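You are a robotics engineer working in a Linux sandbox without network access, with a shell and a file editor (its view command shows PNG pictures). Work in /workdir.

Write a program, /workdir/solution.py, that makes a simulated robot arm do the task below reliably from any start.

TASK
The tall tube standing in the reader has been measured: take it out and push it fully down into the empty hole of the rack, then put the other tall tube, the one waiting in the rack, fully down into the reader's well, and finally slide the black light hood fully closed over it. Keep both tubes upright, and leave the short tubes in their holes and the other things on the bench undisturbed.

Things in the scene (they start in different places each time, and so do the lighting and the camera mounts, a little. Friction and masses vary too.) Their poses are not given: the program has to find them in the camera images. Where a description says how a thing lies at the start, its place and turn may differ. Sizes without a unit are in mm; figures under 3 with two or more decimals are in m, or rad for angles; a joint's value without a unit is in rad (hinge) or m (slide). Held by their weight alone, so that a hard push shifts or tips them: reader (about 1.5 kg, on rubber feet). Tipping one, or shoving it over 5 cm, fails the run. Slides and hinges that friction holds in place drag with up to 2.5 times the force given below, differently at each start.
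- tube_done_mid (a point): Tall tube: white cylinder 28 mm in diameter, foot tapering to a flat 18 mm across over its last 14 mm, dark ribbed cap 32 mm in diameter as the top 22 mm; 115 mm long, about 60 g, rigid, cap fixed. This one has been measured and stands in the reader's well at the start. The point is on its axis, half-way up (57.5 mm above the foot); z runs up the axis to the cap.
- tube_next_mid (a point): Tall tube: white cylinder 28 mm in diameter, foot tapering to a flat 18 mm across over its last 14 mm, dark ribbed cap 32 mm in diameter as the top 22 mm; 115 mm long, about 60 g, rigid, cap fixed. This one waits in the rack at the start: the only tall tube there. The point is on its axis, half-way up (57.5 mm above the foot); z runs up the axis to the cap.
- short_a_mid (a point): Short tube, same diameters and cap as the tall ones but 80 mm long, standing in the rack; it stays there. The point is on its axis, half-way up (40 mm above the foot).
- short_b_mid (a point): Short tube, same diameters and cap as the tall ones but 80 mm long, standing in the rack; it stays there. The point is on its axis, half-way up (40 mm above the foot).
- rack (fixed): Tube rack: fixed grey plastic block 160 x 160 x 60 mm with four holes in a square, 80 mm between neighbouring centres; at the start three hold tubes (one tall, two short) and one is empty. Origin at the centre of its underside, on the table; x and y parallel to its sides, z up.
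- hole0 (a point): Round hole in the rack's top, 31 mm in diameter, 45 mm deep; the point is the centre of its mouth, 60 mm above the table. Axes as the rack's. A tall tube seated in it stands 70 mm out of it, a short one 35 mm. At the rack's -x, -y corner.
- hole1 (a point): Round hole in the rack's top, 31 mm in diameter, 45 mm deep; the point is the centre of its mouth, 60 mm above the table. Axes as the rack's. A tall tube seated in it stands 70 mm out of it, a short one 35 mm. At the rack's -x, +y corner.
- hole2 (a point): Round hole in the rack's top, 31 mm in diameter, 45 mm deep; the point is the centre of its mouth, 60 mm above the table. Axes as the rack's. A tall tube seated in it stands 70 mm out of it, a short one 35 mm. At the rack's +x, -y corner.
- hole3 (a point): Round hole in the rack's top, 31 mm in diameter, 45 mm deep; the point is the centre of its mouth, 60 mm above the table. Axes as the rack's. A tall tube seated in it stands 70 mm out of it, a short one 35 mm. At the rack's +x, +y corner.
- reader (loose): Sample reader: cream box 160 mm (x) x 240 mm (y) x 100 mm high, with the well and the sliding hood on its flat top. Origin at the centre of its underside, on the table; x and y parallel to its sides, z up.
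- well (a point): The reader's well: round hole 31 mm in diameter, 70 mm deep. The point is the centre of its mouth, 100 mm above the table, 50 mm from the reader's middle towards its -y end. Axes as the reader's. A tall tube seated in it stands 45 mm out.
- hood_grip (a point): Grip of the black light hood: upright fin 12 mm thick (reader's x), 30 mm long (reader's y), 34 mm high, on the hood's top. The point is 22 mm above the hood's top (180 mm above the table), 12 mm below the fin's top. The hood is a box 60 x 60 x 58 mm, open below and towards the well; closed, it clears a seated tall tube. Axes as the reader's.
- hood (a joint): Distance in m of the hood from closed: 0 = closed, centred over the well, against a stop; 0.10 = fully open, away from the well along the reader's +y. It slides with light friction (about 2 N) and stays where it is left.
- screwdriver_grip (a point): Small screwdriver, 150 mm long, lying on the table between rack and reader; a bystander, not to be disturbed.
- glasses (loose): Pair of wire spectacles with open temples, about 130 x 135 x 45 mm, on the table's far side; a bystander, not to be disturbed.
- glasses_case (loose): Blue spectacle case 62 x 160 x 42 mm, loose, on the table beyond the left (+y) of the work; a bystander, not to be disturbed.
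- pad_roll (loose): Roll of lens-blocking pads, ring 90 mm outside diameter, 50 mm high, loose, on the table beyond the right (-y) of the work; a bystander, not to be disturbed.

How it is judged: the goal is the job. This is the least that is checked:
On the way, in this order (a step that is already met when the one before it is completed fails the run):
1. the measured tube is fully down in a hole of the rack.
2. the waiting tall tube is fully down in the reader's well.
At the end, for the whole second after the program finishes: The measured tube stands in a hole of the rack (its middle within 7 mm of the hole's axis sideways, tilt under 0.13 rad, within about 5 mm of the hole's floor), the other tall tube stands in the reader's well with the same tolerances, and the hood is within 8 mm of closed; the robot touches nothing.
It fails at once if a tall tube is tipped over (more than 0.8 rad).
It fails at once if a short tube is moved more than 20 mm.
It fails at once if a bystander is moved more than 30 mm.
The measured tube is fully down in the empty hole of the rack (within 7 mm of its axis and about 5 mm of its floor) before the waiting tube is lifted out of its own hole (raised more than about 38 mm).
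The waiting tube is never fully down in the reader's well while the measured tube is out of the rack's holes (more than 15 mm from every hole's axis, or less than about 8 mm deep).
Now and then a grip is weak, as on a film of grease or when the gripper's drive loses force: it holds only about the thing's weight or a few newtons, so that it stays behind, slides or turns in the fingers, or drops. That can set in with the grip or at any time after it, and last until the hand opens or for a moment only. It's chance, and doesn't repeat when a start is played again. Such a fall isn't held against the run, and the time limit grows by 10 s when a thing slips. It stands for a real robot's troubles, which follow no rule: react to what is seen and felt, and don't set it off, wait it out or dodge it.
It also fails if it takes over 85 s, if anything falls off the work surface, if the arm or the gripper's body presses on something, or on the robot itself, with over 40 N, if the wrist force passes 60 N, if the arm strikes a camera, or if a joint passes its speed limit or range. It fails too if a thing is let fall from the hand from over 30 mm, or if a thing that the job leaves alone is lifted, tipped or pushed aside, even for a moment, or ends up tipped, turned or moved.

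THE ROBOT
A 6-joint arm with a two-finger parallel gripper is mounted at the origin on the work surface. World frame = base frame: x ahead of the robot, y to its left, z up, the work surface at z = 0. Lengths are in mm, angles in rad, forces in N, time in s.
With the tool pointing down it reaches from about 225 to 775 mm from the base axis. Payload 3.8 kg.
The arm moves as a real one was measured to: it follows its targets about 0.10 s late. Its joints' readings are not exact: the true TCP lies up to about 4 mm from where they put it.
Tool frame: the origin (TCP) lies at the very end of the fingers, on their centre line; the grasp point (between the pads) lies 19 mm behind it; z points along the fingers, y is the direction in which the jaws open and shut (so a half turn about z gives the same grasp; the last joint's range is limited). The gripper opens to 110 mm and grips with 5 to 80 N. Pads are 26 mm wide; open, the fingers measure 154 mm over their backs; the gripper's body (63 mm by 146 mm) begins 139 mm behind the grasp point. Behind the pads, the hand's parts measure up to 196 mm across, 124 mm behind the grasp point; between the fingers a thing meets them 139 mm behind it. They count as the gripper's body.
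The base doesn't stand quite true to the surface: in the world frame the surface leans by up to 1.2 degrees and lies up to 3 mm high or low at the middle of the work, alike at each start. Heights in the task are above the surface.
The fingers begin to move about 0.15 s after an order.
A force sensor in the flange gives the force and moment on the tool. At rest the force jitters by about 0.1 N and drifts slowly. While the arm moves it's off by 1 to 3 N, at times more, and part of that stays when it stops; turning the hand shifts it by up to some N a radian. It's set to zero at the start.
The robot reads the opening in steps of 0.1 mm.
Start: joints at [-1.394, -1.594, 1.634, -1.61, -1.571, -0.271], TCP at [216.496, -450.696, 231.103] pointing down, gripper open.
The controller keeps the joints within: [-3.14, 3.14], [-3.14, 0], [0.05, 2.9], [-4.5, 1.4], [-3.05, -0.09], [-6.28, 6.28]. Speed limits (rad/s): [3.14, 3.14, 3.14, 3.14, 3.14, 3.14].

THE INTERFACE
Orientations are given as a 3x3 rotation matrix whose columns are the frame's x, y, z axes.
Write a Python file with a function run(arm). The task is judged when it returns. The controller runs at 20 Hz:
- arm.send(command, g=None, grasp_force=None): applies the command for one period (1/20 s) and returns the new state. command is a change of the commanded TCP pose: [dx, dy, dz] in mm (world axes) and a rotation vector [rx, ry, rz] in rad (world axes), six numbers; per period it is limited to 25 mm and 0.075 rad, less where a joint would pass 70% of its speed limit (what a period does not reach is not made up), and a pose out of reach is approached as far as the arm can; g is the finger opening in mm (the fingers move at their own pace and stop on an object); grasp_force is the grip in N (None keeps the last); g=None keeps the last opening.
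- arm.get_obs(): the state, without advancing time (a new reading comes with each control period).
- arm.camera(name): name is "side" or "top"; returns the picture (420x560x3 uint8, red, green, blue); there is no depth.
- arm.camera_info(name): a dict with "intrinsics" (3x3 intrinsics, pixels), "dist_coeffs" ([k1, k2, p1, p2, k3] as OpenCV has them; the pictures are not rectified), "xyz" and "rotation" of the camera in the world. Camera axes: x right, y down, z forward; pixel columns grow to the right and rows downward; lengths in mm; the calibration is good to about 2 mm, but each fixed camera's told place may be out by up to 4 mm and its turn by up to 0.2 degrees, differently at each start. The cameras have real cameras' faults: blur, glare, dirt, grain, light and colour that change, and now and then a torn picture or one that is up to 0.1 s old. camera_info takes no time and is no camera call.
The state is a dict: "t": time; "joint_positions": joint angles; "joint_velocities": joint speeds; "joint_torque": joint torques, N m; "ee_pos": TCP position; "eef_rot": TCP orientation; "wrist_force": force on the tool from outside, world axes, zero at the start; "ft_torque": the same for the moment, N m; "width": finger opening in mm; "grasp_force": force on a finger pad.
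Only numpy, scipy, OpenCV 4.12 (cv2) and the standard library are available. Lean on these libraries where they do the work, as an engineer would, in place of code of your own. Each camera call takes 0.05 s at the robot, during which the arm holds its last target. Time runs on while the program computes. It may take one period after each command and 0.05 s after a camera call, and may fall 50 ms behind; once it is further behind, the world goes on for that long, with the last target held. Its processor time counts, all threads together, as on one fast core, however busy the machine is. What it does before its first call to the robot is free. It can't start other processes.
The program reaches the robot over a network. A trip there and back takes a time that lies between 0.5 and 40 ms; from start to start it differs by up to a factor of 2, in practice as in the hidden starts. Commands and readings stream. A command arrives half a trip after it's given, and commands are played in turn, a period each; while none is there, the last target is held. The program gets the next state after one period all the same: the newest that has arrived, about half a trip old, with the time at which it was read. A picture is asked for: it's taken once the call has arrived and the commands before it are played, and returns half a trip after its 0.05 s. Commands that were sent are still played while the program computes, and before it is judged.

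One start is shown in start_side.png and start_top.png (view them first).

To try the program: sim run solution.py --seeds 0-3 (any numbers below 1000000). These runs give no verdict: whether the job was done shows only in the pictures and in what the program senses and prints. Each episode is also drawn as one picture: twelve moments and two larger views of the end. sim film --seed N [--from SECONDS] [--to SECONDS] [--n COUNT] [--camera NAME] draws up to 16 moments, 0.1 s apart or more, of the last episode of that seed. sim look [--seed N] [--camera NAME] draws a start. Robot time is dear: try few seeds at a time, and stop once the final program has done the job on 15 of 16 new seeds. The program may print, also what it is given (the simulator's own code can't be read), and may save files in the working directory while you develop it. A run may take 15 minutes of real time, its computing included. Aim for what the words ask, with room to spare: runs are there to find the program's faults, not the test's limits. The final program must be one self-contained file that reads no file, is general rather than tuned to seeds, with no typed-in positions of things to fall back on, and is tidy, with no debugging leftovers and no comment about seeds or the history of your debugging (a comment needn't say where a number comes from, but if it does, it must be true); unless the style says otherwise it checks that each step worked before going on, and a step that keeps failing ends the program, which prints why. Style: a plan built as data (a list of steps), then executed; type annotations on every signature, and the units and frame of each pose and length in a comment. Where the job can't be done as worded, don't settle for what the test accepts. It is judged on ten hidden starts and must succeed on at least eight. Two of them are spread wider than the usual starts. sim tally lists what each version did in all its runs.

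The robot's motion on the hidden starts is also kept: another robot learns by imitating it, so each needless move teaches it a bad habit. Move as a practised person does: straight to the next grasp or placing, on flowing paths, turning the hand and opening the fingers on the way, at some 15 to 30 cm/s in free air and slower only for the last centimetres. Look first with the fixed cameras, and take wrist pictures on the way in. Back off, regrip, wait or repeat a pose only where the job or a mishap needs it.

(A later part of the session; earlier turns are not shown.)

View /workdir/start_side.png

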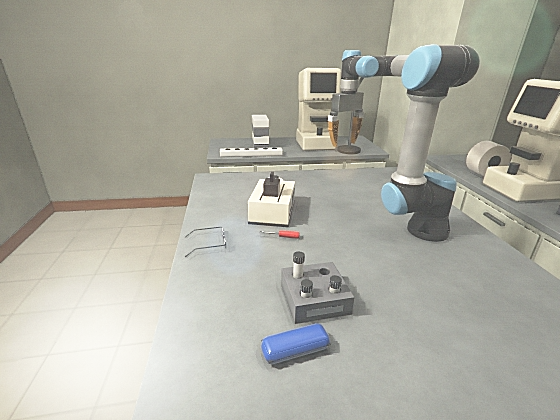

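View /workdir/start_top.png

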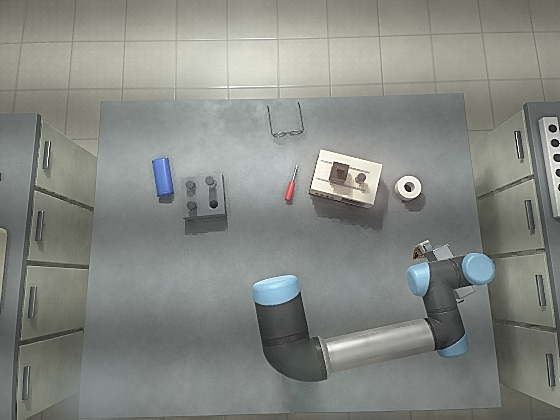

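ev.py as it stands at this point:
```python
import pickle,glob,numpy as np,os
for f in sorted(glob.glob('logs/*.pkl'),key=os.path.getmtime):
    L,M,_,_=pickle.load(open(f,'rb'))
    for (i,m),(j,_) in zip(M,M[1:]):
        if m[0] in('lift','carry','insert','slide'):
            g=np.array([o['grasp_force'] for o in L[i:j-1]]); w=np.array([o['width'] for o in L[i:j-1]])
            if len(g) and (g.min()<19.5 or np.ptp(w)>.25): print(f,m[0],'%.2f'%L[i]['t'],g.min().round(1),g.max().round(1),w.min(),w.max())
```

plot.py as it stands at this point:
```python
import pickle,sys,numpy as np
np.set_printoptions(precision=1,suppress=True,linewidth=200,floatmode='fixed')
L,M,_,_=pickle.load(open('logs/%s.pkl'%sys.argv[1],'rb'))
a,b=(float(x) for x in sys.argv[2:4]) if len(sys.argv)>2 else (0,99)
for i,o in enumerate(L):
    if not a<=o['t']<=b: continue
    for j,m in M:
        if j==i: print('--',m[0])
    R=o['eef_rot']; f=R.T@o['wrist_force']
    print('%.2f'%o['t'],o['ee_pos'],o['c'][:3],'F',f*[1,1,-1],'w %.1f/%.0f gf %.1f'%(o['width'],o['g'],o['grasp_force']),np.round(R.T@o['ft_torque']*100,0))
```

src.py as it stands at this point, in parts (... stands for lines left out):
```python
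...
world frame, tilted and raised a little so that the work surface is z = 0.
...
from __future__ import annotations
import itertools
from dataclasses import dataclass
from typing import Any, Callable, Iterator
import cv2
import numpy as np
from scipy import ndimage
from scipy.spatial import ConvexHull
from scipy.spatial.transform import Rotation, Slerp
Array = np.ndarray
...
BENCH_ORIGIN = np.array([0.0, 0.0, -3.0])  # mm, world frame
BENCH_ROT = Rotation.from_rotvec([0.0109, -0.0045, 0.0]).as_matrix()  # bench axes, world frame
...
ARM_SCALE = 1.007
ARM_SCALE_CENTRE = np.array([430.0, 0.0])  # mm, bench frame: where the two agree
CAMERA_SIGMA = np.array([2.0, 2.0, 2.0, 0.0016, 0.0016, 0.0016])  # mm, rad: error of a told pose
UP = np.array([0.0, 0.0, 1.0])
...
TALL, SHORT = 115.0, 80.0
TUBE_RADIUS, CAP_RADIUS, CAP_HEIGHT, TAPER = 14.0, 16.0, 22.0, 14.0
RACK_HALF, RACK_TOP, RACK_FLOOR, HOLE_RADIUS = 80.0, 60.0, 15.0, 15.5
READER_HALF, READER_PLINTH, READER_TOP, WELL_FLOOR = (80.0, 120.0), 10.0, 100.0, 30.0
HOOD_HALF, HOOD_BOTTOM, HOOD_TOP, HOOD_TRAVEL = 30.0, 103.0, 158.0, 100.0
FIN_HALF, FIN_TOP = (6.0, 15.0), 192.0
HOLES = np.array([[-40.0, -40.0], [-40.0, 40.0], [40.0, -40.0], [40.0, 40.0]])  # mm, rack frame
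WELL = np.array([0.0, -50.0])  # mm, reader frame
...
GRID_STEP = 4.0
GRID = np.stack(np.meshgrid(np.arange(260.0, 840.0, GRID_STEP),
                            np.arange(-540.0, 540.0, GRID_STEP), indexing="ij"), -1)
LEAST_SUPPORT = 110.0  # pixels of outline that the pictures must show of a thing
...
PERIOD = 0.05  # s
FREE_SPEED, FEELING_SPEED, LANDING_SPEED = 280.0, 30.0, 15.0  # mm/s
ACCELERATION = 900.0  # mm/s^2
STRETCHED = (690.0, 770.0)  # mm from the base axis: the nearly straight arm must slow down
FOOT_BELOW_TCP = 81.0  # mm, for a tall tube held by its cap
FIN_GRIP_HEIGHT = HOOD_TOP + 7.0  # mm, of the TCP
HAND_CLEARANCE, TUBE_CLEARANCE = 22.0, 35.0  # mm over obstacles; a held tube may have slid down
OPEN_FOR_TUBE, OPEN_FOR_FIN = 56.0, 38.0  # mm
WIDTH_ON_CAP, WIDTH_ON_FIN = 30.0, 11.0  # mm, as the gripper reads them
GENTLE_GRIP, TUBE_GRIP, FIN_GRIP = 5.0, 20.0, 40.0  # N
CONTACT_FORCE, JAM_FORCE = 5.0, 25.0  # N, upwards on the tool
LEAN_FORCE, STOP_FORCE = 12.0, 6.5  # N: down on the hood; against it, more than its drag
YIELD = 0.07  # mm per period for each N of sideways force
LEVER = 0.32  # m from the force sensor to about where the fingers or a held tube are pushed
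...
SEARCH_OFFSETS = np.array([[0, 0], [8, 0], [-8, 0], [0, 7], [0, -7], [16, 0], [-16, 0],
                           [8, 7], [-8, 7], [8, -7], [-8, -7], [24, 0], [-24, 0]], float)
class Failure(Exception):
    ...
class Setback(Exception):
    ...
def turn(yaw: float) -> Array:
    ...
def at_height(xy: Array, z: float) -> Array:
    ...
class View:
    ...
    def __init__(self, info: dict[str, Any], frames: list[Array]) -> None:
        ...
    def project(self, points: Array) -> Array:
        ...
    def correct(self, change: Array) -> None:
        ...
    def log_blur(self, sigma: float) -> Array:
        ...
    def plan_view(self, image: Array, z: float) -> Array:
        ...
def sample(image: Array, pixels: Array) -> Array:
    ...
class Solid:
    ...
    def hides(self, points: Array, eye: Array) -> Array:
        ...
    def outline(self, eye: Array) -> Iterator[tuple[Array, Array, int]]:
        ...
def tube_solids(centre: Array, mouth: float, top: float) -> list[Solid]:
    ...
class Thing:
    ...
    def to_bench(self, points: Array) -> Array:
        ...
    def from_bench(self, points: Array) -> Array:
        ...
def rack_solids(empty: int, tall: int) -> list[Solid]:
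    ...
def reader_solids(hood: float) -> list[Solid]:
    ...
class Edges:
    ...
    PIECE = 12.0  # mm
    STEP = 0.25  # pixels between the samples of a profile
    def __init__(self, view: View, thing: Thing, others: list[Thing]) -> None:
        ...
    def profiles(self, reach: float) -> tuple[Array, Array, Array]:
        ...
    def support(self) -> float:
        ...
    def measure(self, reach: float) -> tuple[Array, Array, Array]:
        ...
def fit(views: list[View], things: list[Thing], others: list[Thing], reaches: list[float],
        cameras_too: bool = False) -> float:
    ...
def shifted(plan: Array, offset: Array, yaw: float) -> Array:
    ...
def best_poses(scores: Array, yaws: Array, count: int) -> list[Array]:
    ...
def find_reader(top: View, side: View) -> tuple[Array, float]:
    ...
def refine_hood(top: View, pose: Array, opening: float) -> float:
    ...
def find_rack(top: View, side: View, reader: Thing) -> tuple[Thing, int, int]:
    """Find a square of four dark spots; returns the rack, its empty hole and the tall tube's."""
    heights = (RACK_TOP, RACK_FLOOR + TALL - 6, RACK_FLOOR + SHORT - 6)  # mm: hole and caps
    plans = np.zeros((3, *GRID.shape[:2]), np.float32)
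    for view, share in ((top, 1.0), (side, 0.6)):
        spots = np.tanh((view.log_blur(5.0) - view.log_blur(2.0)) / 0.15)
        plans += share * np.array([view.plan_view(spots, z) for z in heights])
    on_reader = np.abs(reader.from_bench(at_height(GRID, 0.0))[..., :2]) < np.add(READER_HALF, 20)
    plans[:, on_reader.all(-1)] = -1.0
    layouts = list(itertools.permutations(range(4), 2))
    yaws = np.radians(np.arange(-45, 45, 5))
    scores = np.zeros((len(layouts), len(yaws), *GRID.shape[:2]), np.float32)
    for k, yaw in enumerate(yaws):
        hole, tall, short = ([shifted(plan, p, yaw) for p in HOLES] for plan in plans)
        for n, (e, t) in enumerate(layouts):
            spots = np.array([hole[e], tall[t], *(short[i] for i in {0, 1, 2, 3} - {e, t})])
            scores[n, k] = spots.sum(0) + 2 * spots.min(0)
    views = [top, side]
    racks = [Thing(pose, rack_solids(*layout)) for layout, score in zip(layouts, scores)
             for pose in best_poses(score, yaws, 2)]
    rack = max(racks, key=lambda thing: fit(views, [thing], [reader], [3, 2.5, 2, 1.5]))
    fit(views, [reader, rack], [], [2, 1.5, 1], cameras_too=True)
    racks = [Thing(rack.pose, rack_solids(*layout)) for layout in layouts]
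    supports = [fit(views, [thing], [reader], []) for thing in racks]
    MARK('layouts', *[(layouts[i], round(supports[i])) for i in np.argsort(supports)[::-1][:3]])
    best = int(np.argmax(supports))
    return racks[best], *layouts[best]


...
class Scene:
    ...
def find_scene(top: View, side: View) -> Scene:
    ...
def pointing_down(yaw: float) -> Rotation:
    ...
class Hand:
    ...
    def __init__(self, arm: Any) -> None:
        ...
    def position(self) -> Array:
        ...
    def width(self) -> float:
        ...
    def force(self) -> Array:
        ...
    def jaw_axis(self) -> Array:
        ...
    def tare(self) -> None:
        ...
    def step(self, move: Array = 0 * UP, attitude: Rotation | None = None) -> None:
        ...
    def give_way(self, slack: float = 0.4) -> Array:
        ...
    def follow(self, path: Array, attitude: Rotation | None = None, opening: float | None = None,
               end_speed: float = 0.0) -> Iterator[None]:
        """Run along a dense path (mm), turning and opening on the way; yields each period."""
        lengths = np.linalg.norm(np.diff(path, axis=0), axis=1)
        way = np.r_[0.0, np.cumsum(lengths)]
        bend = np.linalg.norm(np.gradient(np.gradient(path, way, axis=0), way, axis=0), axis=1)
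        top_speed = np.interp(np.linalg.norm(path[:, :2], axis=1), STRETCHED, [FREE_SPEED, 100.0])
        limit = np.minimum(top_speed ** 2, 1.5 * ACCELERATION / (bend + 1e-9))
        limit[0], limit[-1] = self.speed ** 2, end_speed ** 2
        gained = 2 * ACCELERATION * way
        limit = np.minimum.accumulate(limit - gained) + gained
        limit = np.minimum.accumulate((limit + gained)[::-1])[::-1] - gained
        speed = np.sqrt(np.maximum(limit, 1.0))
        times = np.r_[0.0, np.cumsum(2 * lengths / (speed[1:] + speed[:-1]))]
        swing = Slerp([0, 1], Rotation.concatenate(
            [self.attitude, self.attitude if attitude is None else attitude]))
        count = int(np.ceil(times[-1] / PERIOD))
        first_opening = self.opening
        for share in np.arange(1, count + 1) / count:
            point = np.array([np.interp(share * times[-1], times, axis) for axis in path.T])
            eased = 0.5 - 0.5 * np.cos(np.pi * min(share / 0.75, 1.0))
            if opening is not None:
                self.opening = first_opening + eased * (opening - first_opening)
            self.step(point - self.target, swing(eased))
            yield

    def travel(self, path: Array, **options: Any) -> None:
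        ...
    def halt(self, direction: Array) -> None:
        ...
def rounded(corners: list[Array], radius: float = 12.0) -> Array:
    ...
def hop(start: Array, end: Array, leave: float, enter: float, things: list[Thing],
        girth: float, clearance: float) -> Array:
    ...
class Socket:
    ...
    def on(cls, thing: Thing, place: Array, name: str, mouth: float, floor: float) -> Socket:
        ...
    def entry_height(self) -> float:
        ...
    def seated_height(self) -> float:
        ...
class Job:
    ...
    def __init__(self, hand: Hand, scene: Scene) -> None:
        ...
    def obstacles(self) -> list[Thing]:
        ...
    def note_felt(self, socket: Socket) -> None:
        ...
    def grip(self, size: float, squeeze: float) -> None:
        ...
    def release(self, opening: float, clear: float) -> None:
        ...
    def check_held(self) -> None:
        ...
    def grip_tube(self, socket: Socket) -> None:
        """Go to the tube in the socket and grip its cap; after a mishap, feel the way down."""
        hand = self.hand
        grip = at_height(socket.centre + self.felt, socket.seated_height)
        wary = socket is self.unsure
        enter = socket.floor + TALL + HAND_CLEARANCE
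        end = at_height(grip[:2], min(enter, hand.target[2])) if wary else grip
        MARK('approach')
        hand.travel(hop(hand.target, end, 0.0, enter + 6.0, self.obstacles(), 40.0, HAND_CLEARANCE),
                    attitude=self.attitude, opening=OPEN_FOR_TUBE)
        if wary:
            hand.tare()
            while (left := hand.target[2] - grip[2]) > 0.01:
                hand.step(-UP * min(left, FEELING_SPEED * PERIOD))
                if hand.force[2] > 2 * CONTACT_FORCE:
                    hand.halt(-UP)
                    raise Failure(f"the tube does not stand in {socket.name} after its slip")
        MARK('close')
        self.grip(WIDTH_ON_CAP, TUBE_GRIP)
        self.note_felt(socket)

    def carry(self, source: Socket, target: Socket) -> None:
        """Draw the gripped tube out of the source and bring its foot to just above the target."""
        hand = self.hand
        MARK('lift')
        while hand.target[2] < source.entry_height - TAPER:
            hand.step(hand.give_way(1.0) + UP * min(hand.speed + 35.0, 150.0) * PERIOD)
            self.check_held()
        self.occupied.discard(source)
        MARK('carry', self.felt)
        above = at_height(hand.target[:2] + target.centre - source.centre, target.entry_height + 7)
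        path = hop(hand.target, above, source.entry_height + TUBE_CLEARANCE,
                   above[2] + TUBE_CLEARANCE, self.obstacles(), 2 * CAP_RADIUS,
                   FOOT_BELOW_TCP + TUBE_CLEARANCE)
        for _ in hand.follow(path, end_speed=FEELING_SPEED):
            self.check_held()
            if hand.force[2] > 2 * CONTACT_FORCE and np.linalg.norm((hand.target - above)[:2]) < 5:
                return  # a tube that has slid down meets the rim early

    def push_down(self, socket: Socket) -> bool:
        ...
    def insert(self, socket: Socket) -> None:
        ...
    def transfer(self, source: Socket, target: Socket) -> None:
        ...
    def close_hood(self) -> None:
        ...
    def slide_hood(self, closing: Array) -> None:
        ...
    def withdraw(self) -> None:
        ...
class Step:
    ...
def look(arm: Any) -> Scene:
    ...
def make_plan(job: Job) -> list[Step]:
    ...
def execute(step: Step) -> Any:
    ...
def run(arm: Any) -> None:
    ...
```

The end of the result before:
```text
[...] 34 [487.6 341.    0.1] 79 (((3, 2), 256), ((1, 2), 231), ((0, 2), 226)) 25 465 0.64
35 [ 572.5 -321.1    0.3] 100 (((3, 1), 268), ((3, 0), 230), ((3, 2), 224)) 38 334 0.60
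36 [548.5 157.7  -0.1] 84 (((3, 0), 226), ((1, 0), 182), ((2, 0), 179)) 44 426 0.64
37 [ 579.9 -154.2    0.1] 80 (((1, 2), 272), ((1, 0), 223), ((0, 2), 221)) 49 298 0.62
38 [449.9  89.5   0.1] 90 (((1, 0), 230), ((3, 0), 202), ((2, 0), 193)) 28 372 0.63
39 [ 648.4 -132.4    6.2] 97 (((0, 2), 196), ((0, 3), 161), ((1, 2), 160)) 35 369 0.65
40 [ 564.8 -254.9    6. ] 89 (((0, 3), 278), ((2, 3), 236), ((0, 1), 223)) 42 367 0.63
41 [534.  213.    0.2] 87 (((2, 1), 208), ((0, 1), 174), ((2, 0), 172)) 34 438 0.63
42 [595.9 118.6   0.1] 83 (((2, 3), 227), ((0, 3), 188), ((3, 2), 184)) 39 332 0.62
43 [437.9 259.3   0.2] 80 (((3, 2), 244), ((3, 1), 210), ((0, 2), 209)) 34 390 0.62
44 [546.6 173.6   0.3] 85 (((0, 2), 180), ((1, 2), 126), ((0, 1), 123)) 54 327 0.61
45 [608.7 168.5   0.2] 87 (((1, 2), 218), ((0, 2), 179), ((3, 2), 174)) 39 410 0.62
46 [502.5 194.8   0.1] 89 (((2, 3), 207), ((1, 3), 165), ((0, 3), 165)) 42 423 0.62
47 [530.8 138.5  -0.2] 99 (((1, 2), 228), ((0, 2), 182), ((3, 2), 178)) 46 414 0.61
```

```bash
cd /workdir; python3 - <<'E'
s=open('src.py').read()
s=s.replace('''    supports = [fit(views, [thing], [reader], []) for thing in racks]
''','''    # Besides fitting the edges, the empty hole is darker than any cap.
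    light = sample(top.log_blur(1.5), top.project(rack.to_bench(at_height(HOLES, RACK_TOP)))[None])
    supports = [fit(views, [thing], [reader], []) - 20 * light[0, empty]
                for thing, (empty, _) in zip(racks, layouts)]
''')
s=s.replace('''        wary = socket is self.unsure
        enter = socket.floor + TALL + HAND_CLEARANCE
        end = at_height(grip[:2], min(enter, hand.target[2])) if wary else grip
        MARK('approach')
        hand.travel(hop(hand.target, end, 0.0, enter + 6.0, self.obstacles(), 40.0, HAND_CLEARANCE),
                    attitude=self.attitude, opening=OPEN_FOR_TUBE)
        if wary:
            hand.tare()
            while (left := hand.target[2] - grip[2]) > 0.01:
                hand.step(-UP * min(left, FEELING_SPEED * PERIOD))
''','''        wary = socket is self.unsure
        above = at_height(grip[:2], socket.floor + TALL + HAND_CLEARANCE)
        MARK('approach')
        if not wary or np.linalg.norm((hand.target - grip)[:2]) > 4.0 or hand.target[2] > above[2] + 5:
            path = hop(hand.target, above if wary else grip, 0.0, above[2] + 6.0,
                       self.obstacles(), HAND_GIRTH, HAND_CLEARANCE)
            hand.travel(path, attitude=self.attitude, opening=OPEN_FOR_TUBE)
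        if wary:
            hand.tare()
            while abs(left := hand.target[2] - grip[2]) > 0.01:
                hand.step(-UP * min(left, 1.5 * FEELING_SPEED * PERIOD))
''')
s=s.replace("OPEN_FOR_TUBE, OPEN_FOR_FIN =","HAND_GIRTH, TUBE_GIRTH = 40.0, 32.0  # mm from the path within which a thing is an obstacle\nOPEN_FOR_TUBE, OPEN_FOR_FIN =",1)
s=s.replace("self.obstacles(), 2 * CAP_RADIUS,","self.obstacles(), TUBE_GIRTH,")
s=s.replace('''        way = np.r_[0.0, np.cumsum(lengths)]
        bend''','''        way = np.r_[0.0, np.cumsum(lengths)]
        if way[-1] < 0.1:
            return
        bend''')
open('src.py','w').write(s)
E
cat > fault.py <<'E'

class _F(_P):
    off=np.zeros(3); rot=np.zeros(3); n=0; done=False
    def send(s,c,g=None,grasp_force=None):
        c=np.array(c,float); names=[m[0] for i,m in _M]; ph=[n for n in names if n in('approach','close','lift','carry','insert','to hood','slide')][-1]
        k=names.count('approach'); want=s.off; wr=s.rot; fake=None
        jaw=_LOG[-1]['eef_rot'][:,1] if _LOG else None
        if FAULT=='miss':
            if k==1: want=np.array([0,10.,0]) if ph in('carry','insert') else np.zeros(3)
            if k==2: want=np.array([-9,0.,0]) if ph in('carry','insert') else np.zeros(3)
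            if ph in('to hood','slide') or 'to hood' in names: want=np.zeros(3)
        if FAULT=='slid': want=np.array([0,0,18.]) if ph in('approach','close','lift') and 'to hood' not in names else np.zeros(3)
        if FAULT=='turned':
            wr=np.array([.11*(-1)**k,0,0]) if ph in('approach','close','lift') and 'to hood' not in names else np.zeros(3)
            want=np.array([0,-2*(-1)**k,0.])*(wr[0]!=0)
            if ph=='lift': wr=np.zeros(3) if _LOG[-1]['ee_pos'][2]>150 else wr
        if FAULT=='behind':
            if ph in('lift','carry') and k in(1,3):
                s.n+=1
                if s.n<9: g=35; fake=29.4
            elif ph=='slide' and names.count('slide')==1:
                s.n+=1
                if 6<s.n<12: g=16; fake=10.6
            else: s.n=0
        if FAULT=='soft' and ph=='insert' and k in(1,3):
            z=_LOG[-1]['ee_pos'][2]
            if z<(110 if k==1 else 125): s.done=True
            if s.done and g<1: g=35; fake=29.4
        else: s.done=False
        d=np.clip(want-s.off,-.8,.8); s.off=s.off+d; c[:3]+=d
        d=np.clip(wr-s.rot,-.008,.008); s.rot=s.rot+d; c[3:]+=d
        o=dict(super().send(c,g,grasp_force)); o['ee_pos']=o['ee_pos']-s.off
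        if fake: o['width']=fake
        return o
_P=_F
E
i=30; for f in miss slid turned behind soft; do (cat src.py wrap.py; echo "FAULT='$f'"; cat fault.py) > devf.py; echo == $f; sim run devf.py --seeds $i | grep -v -E 'printed|carry' | sed 's/(forces.*limit)//'; i=$((i+1)); done
```

```text
== miss
seed 30: ran (30.18 s, 1.43 s of it while the program computed)
  peaks : {'wrist_N': 23.09, 'joint_speed': 0.29}
    8.31 rim 1.0 [-1.8 -1.8 25.5]
    9.11 rim 1.2 [-3.  -0.3 27.4]
    11.01 pushed -2.4 [-1.6 -0.3  8. ] 1.7 -0.2
    16.26 rim -4.8 [-0.2  0.6 22.9]
    17.06 rim -5.7 [-0.8 -0.7 16.1]
    17.96 rim -5.1 [-0.9  0.7 19.5]
    19.96 pushed 1.8 [-0.4 -0.4 16.8] 3.7 -0.1
    23.41 stop 81.0 -2.3 [-0.   7.9 11.3]
    Done: both tubes are seated and the hood is at its stop.
    AUDIT t=24.3 reader moved [ 2.8  0.3 -0.3] hood 3.0 rack swapped False
    log 7449_10380
seed 30 drawn, picture: /workdir/pics/film_95_30.png
1 run
== slid
seed 31: ran (23.42 s, 1.4 s of it while the program computed)
  peaks : {'wrist_N': 19.7, 'joint_speed': 0.34}
    7.97 pushed 2.7 [-0.6 -0.2 10.7] 14.2 0.8
    15.03 pushed 1.8 [ 0.4  0.2 10.5] 9.7 0.6
    18.32 stop 92.2 -0.2 [-1.1 10.1 14.4]
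    Done: both tubes are seated and the hood is at its stop.
    AUDIT t=19.2 reader moved [ 0.  -0.7  0. ] hood -2.0 rack swapped True
    log 7147_10200
seed 31 drawn, picture: /workdir/pics/film_96_31.png
1 run
== turned
seed 32: ran (24.9 s, 1.32 s of it while the program computed)
  peaks : {'wrist_N': 19.54, 'joint_speed': 0.42}
    7.99 pushed -2.2 [-0.4 -0.9 11.8] 4.1 0.1
    14.44 pushed -1.1 [-0.7 -1.1  7.2] 3.8 0.6
    19.79 stop 82.7 -1.4 [-0.2  8.3 14.9]
    Done: both tubes are seated and the hood is at its stop.
    AUDIT t=20.6 reader moved [-0. -0.  0.] hood -5.0 rack swapped True
    log 7280_10148
seed 32 drawn, picture: /workdir/pics/film_97_32.png
1 run
== behind
seed 33: ran (34.04 s, 1.43 s of it while the program computed)
  peaks : {'wrist_N': 19.83, 'joint_speed': 0.43}
    move the measured tube to the rack: the tube slipped out of the fingers
    12.08 pushed -2.9 [-0.2 -0.4 11.2] 3.3 -0.1
    move the waiting tube to the reader: the tube slipped out of the fingers
    23.08 pushed -1.7 [-0.6  1.  11.9] 4.0 0.6
    close the hood: the hood's fin slipped out of the fingers
    29.23 stop 40.7 -5.4 [ 0.5 10.1 15. ]
    Done: both tubes are seated and the hood is at its stop.
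    AUDIT t=30.1 reader moved [-0.8  0.3 -0. ] hood -1.0 rack swapped True
    log 7159_10139
seed 33 drawn, picture: /workdir/pics/film_98_33.png
1 run
== soft
seed 34: ran (28.77 s, 1.38 s of it while the program computed)
  peaks : {'wrist_N': 14.08, 'joint_speed': 0.31}
    9.88 pushed -4.4 [-0.   0.   0.5] 0.3 0.2
    move the measured tube to the rack: the floor of hole 3 was not felt
    11.12 pushed -2.2 [-0.6  0.3  8.6] 3.8 3.5
    18.32 pushed -4.3 [-0.   0.   0.3] 0.7 -0.0
    21.98 stop 79.3 -1.7 [ 0.3  8.5 10.1]
    Done: both tubes are seated and the hood is at its stop.
    AUDIT t=22.8 reader moved [-0.4 -0.3  0. ] hood 3.0 rack swapped True
    log 7437_10221
seed 34 drawn, picture: /workdir/pics/film_99_34.png
1 run
```

```bash
cd /workdir; python3 - <<'E'
import pickle,cv2,numpy as np
L,M,P,I=pickle.load(open('logs/7449_10380.pkl','rb'))
g=lambda k:np.mean([p[2] for p in P[k:k+4]],0).astype('u1')
r=lambda a:cv2.resize(a,None,fx=4,fy=4,interpolation=cv2.INTER_CUBIC)
cv2.imwrite('pics/z.png',np.vstack([np.hstack([r(g(k)[110:230,160:400]),r(g(k+4)[170:290,170:410])]) for k in(0,8)])[...,::-1])
E
python3 ev.py | tail -12 | grep 7449; python3 plot.py 7280_10148 14.3 20 | cut -c1-120 | awk 'NR%3==0||/--/'
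```

View /workdir/pics/z.png

```text
logs/7449_10380.pkl carry 13.61 5.6 23.5 28.56 30.239999999999995
14.44 [ 451.8 -242.1  107.8] [ 0.0 -0.1 -0.6] F [-1.8 -1.4  7.0] w 29.7/0 gf 20.0 [  2.0 -42.0  -3.0]
-- pushed
14.54 [ 452.1 -242.3  107.7] [0.0 0.0 0.0] F [-0.1 -1.3  8.0] w 29.5/56 gf 20.0 [ 1.0 -2.0 -2.0]
14.69 [ 451.9 -242.2  107.8] [0.0 0.0 0.0] F [ 0.2 -0.7 -0.0] w 34.4/56 gf 0.0 [-13.0  -2.0  -1.0]
-- to hood
14.79 [ 451.7 -241.9  107.8] [-0.0 -0.0  3.1] F [ 0.3 -0.5 -0.6] w 52.9/55 gf 0.0 [-14.0  -4.0  -2.0]
14.94 [ 451.5 -241.8  117.0] [-0.0 -0.1  9.3] F [-0.8 -0.3 -2.4] w 55.4/52 gf 0.0 [-14.0  -5.0  -1.0]
15.09 [ 451.6 -242.2  143.0] [0.1 0.8 8.3] F [-0.3 -0.9 -0.6] w 52.5/46 gf 0.0 [-12.0  -8.0  -3.0]
15.24 [ 452.2 -239.0  167.3] [0.7 6.6 0.9] F [-0.7 -1.4  2.5] w 47.5/41 gf 0.0 [-11.0 -23.0  -3.0]
15.39 [ 454.2 -220.3  171.9] [ 1.4 12.3 -2.1] F [-1.3 -0.5  0.6] w 42.1/38 gf 0.0 [-12.0 -24.0  -2.0]
15.54 [ 457.6 -188.0  167.0] [ 0.8  7.1 -1.2] F [ 1.0 -1.5 -0.3] w 38.8/38 gf 0.0 [-14.0  12.0  -2.0]
15.69 [ 459.9 -166.2  163.4] [ 0.1  1.1 -0.2] F [ 1.3 -0.0 -1.5] w 38.1/38 gf 0.0 [-13.0  17.0  -2.0]
-- close
15.79 [ 460.4 -161.2  162.5] [0.0 0.0 0.0] F [ 1.3 -0.8  0.3] w 37.9/32 gf 0.0 [-14.0  10.0  -2.0]
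15.94 [ 460.5 -160.4  162.4] [0.0 0.0 0.0] F [-0.2 -0.6  0.2] w 34.0/23 gf 0.0 [-13.0  -2.0  -1.0]
16.09 [ 460.5 -160.4  162.3] [0.0 0.0 0.0] F [ 0.1 -0.8  0.2] w 25.3/14 gf 0.0 [-14.0  -3.0  -2.0]
16.24 [ 460.5 -160.4  162.3] [0.0 0.0 0.0] F [ 0.3 -0.9 -0.1] w 16.2/5 gf 0.0 [-13.0  -3.0  -2.0]
16.39 [ 461.2 -160.5  162.4] [ 0.1 -0.0  0.0] F [-0.4 -1.1 -0.5] w 12.0/0 gf 5.0 [-20.0  -8.0  -3.0]
16.54 [ 461.2 -160.6  162.3] [-0.3  0.0 -0.0] F [-0.1 -2.1  1.1] w 12.0/0 gf 5.0 [28.0 -3.0 -3.0]
16.69 [ 461.0 -160.4  162.4] [ 0.4 -0.0  0.0] F [-0.5  1.2 -2.1] w 12.0/0 gf 5.0 [-90.0 -19.0  -3.0]
16.84 [ 461.3 -160.6  162.2] [-0.4  0.0 -0.0] F [ 0.5 -2.7  0.9] w 12.0/0 gf 5.0 [35.0 -0.0 -3.0]
16.99 [ 461.0 -160.4  162.4] [ 0.4 -0.0  0.0] F [-0.5  1.0 -1.6] w 12.0/0 gf 5.0 [-87.0 -21.0  -3.0]
17.14 [ 461.3 -160.6  162.2] [-0.4  0.0 -0.0] F [ 0.5 -2.3  1.4] w 12.0/0 gf 5.0 [34.0 -2.0 -3.0]
17.29 [ 461.0 -160.5  162.4] [ 0.4 -0.0  0.0] F [-0.5  0.7 -1.8] w 12.0/0 gf 5.0 [-87.0 -22.0  -2.0]
17.44 [ 461.3 -160.6  162.3] [-0.4  0.0 -0.0] F [-0.5 -2.6  1.0] w 12.0/0 gf 5.0 [37.0 -3.0 -2.0]
17.59 [ 461.0 -160.5  162.4] [ 0.4 -0.0  0.0] F [-1.1  1.2 -1.5] w 12.0/0 gf 5.0 [-85.0 -23.0  -4.0]
17.74 [ 461.2 -160.6  162.2] [-0.4  0.0 -0.0] F [-0.7 -2.8  0.8] w 12.0/0 gf 5.0 [38.0 -4.0 -4.0]
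17.89 [ 461.0 -160.5  162.4] [ 0.4 -0.0  0.0] F [-0.6  0.7 -1.9] w 12.0/0 gf 5.0 [-86.0 -24.0  -3.0]
18.04 [ 461.3 -160.6  162.2] [-0.4  0.0 -0.0] F [-0.1 -2.8  1.0] w 12.0/0 gf 5.0 [37.0 -5.0 -3.0]
18.19 [ 461.0 -160.5  162.4] [ 0.4 -0.0  0.0] F [-0.1  1.0 -1.9] w 12.0/0 gf 5.0 [-86.0 -25.0  -3.0]
18.34 [ 461.7 -160.6  162.4] [-0.2  0.0 -0.0] F [ 0.9 -6.0  2.8] w 10.5/0 gf 39.9 [100.0  21.0 -10.0]
18.49 [ 461.4 -160.6  162.3] [-0.1  0.0 -0.0] F [-0.1 -4.1 -0.1] w 10.5/0 gf 39.9 [ 42.0 -19.0 -10.0]
-- slide
18.59 [ 461.3 -160.6  162.3] [-0.2 -1.5 -0.3] F [-0.3 -2.0 -0.7] w 10.5/0 gf 39.9 [-24.0 -24.0 -11.0]
18.74 [ 460.8 -165.1  162.1] [-0.7 -6.0 -0.2] F [ 3.4 -3.8  7.7] w 10.5/0 gf 39.9 [49.0 92.0 -9.0]
18.89 [ 459.0 -182.0  161.8] [-1.0 -7.4 -0.1] F [ 4.0 -3.1 10.1] w 10.5/0 gf 39.9 [ 43.0  94.0 -10.0]
19.04 [ 456.4 -204.1  161.6] [-0.8 -7.5 -0.2] F [ 3.9 -1.9  9.0] w 10.5/0 gf 39.9 [-45.0  90.0 -10.0]
19.19 [ 454.1 -225.6  161.3] [-0.3 -3.0 -0.1] F [ 2.1 -1.0 13.7] w 10.5/0 gf 39.9 [-19.0  67.0 -13.0]
19.34 [ 453.0 -236.5  161.2] [-0.1 -0.8  0.0] F [ 2.2 -2.7 14.0] w 10.5/0 gf 39.9 [ -9.0  60.0 -11.0]
19.49 [ 452.6 -239.9  161.3] [-0.1 -0.7  0.0] F [ 3.1 -1.7 12.3] w 10.5/0 gf 39.9 [-28.0  63.0 -11.0]
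19.64 [ 452.4 -242.1  161.2] [-0.1 -0.7 -0.0] F [ 2.1 -2.4 12.1] w 10.5/0 gf 39.9 [-18.0  66.0  -9.0]
19.79 [ 452.2 -244.0  161.1] [-0.1 -0.7 -0.0] F [ 8.1 -3.9 15.1] w 10.5/0 gf 39.9 [ 22.0 264.0  -8.0]
-- stop
19.89 [ 452.3 -244.1  161.1] [0.0 0.0 0.0] F [10.0 -3.8 15.6] w 10.5/38 gf 39.9 [ 25.0 321.0  -7.0]
```

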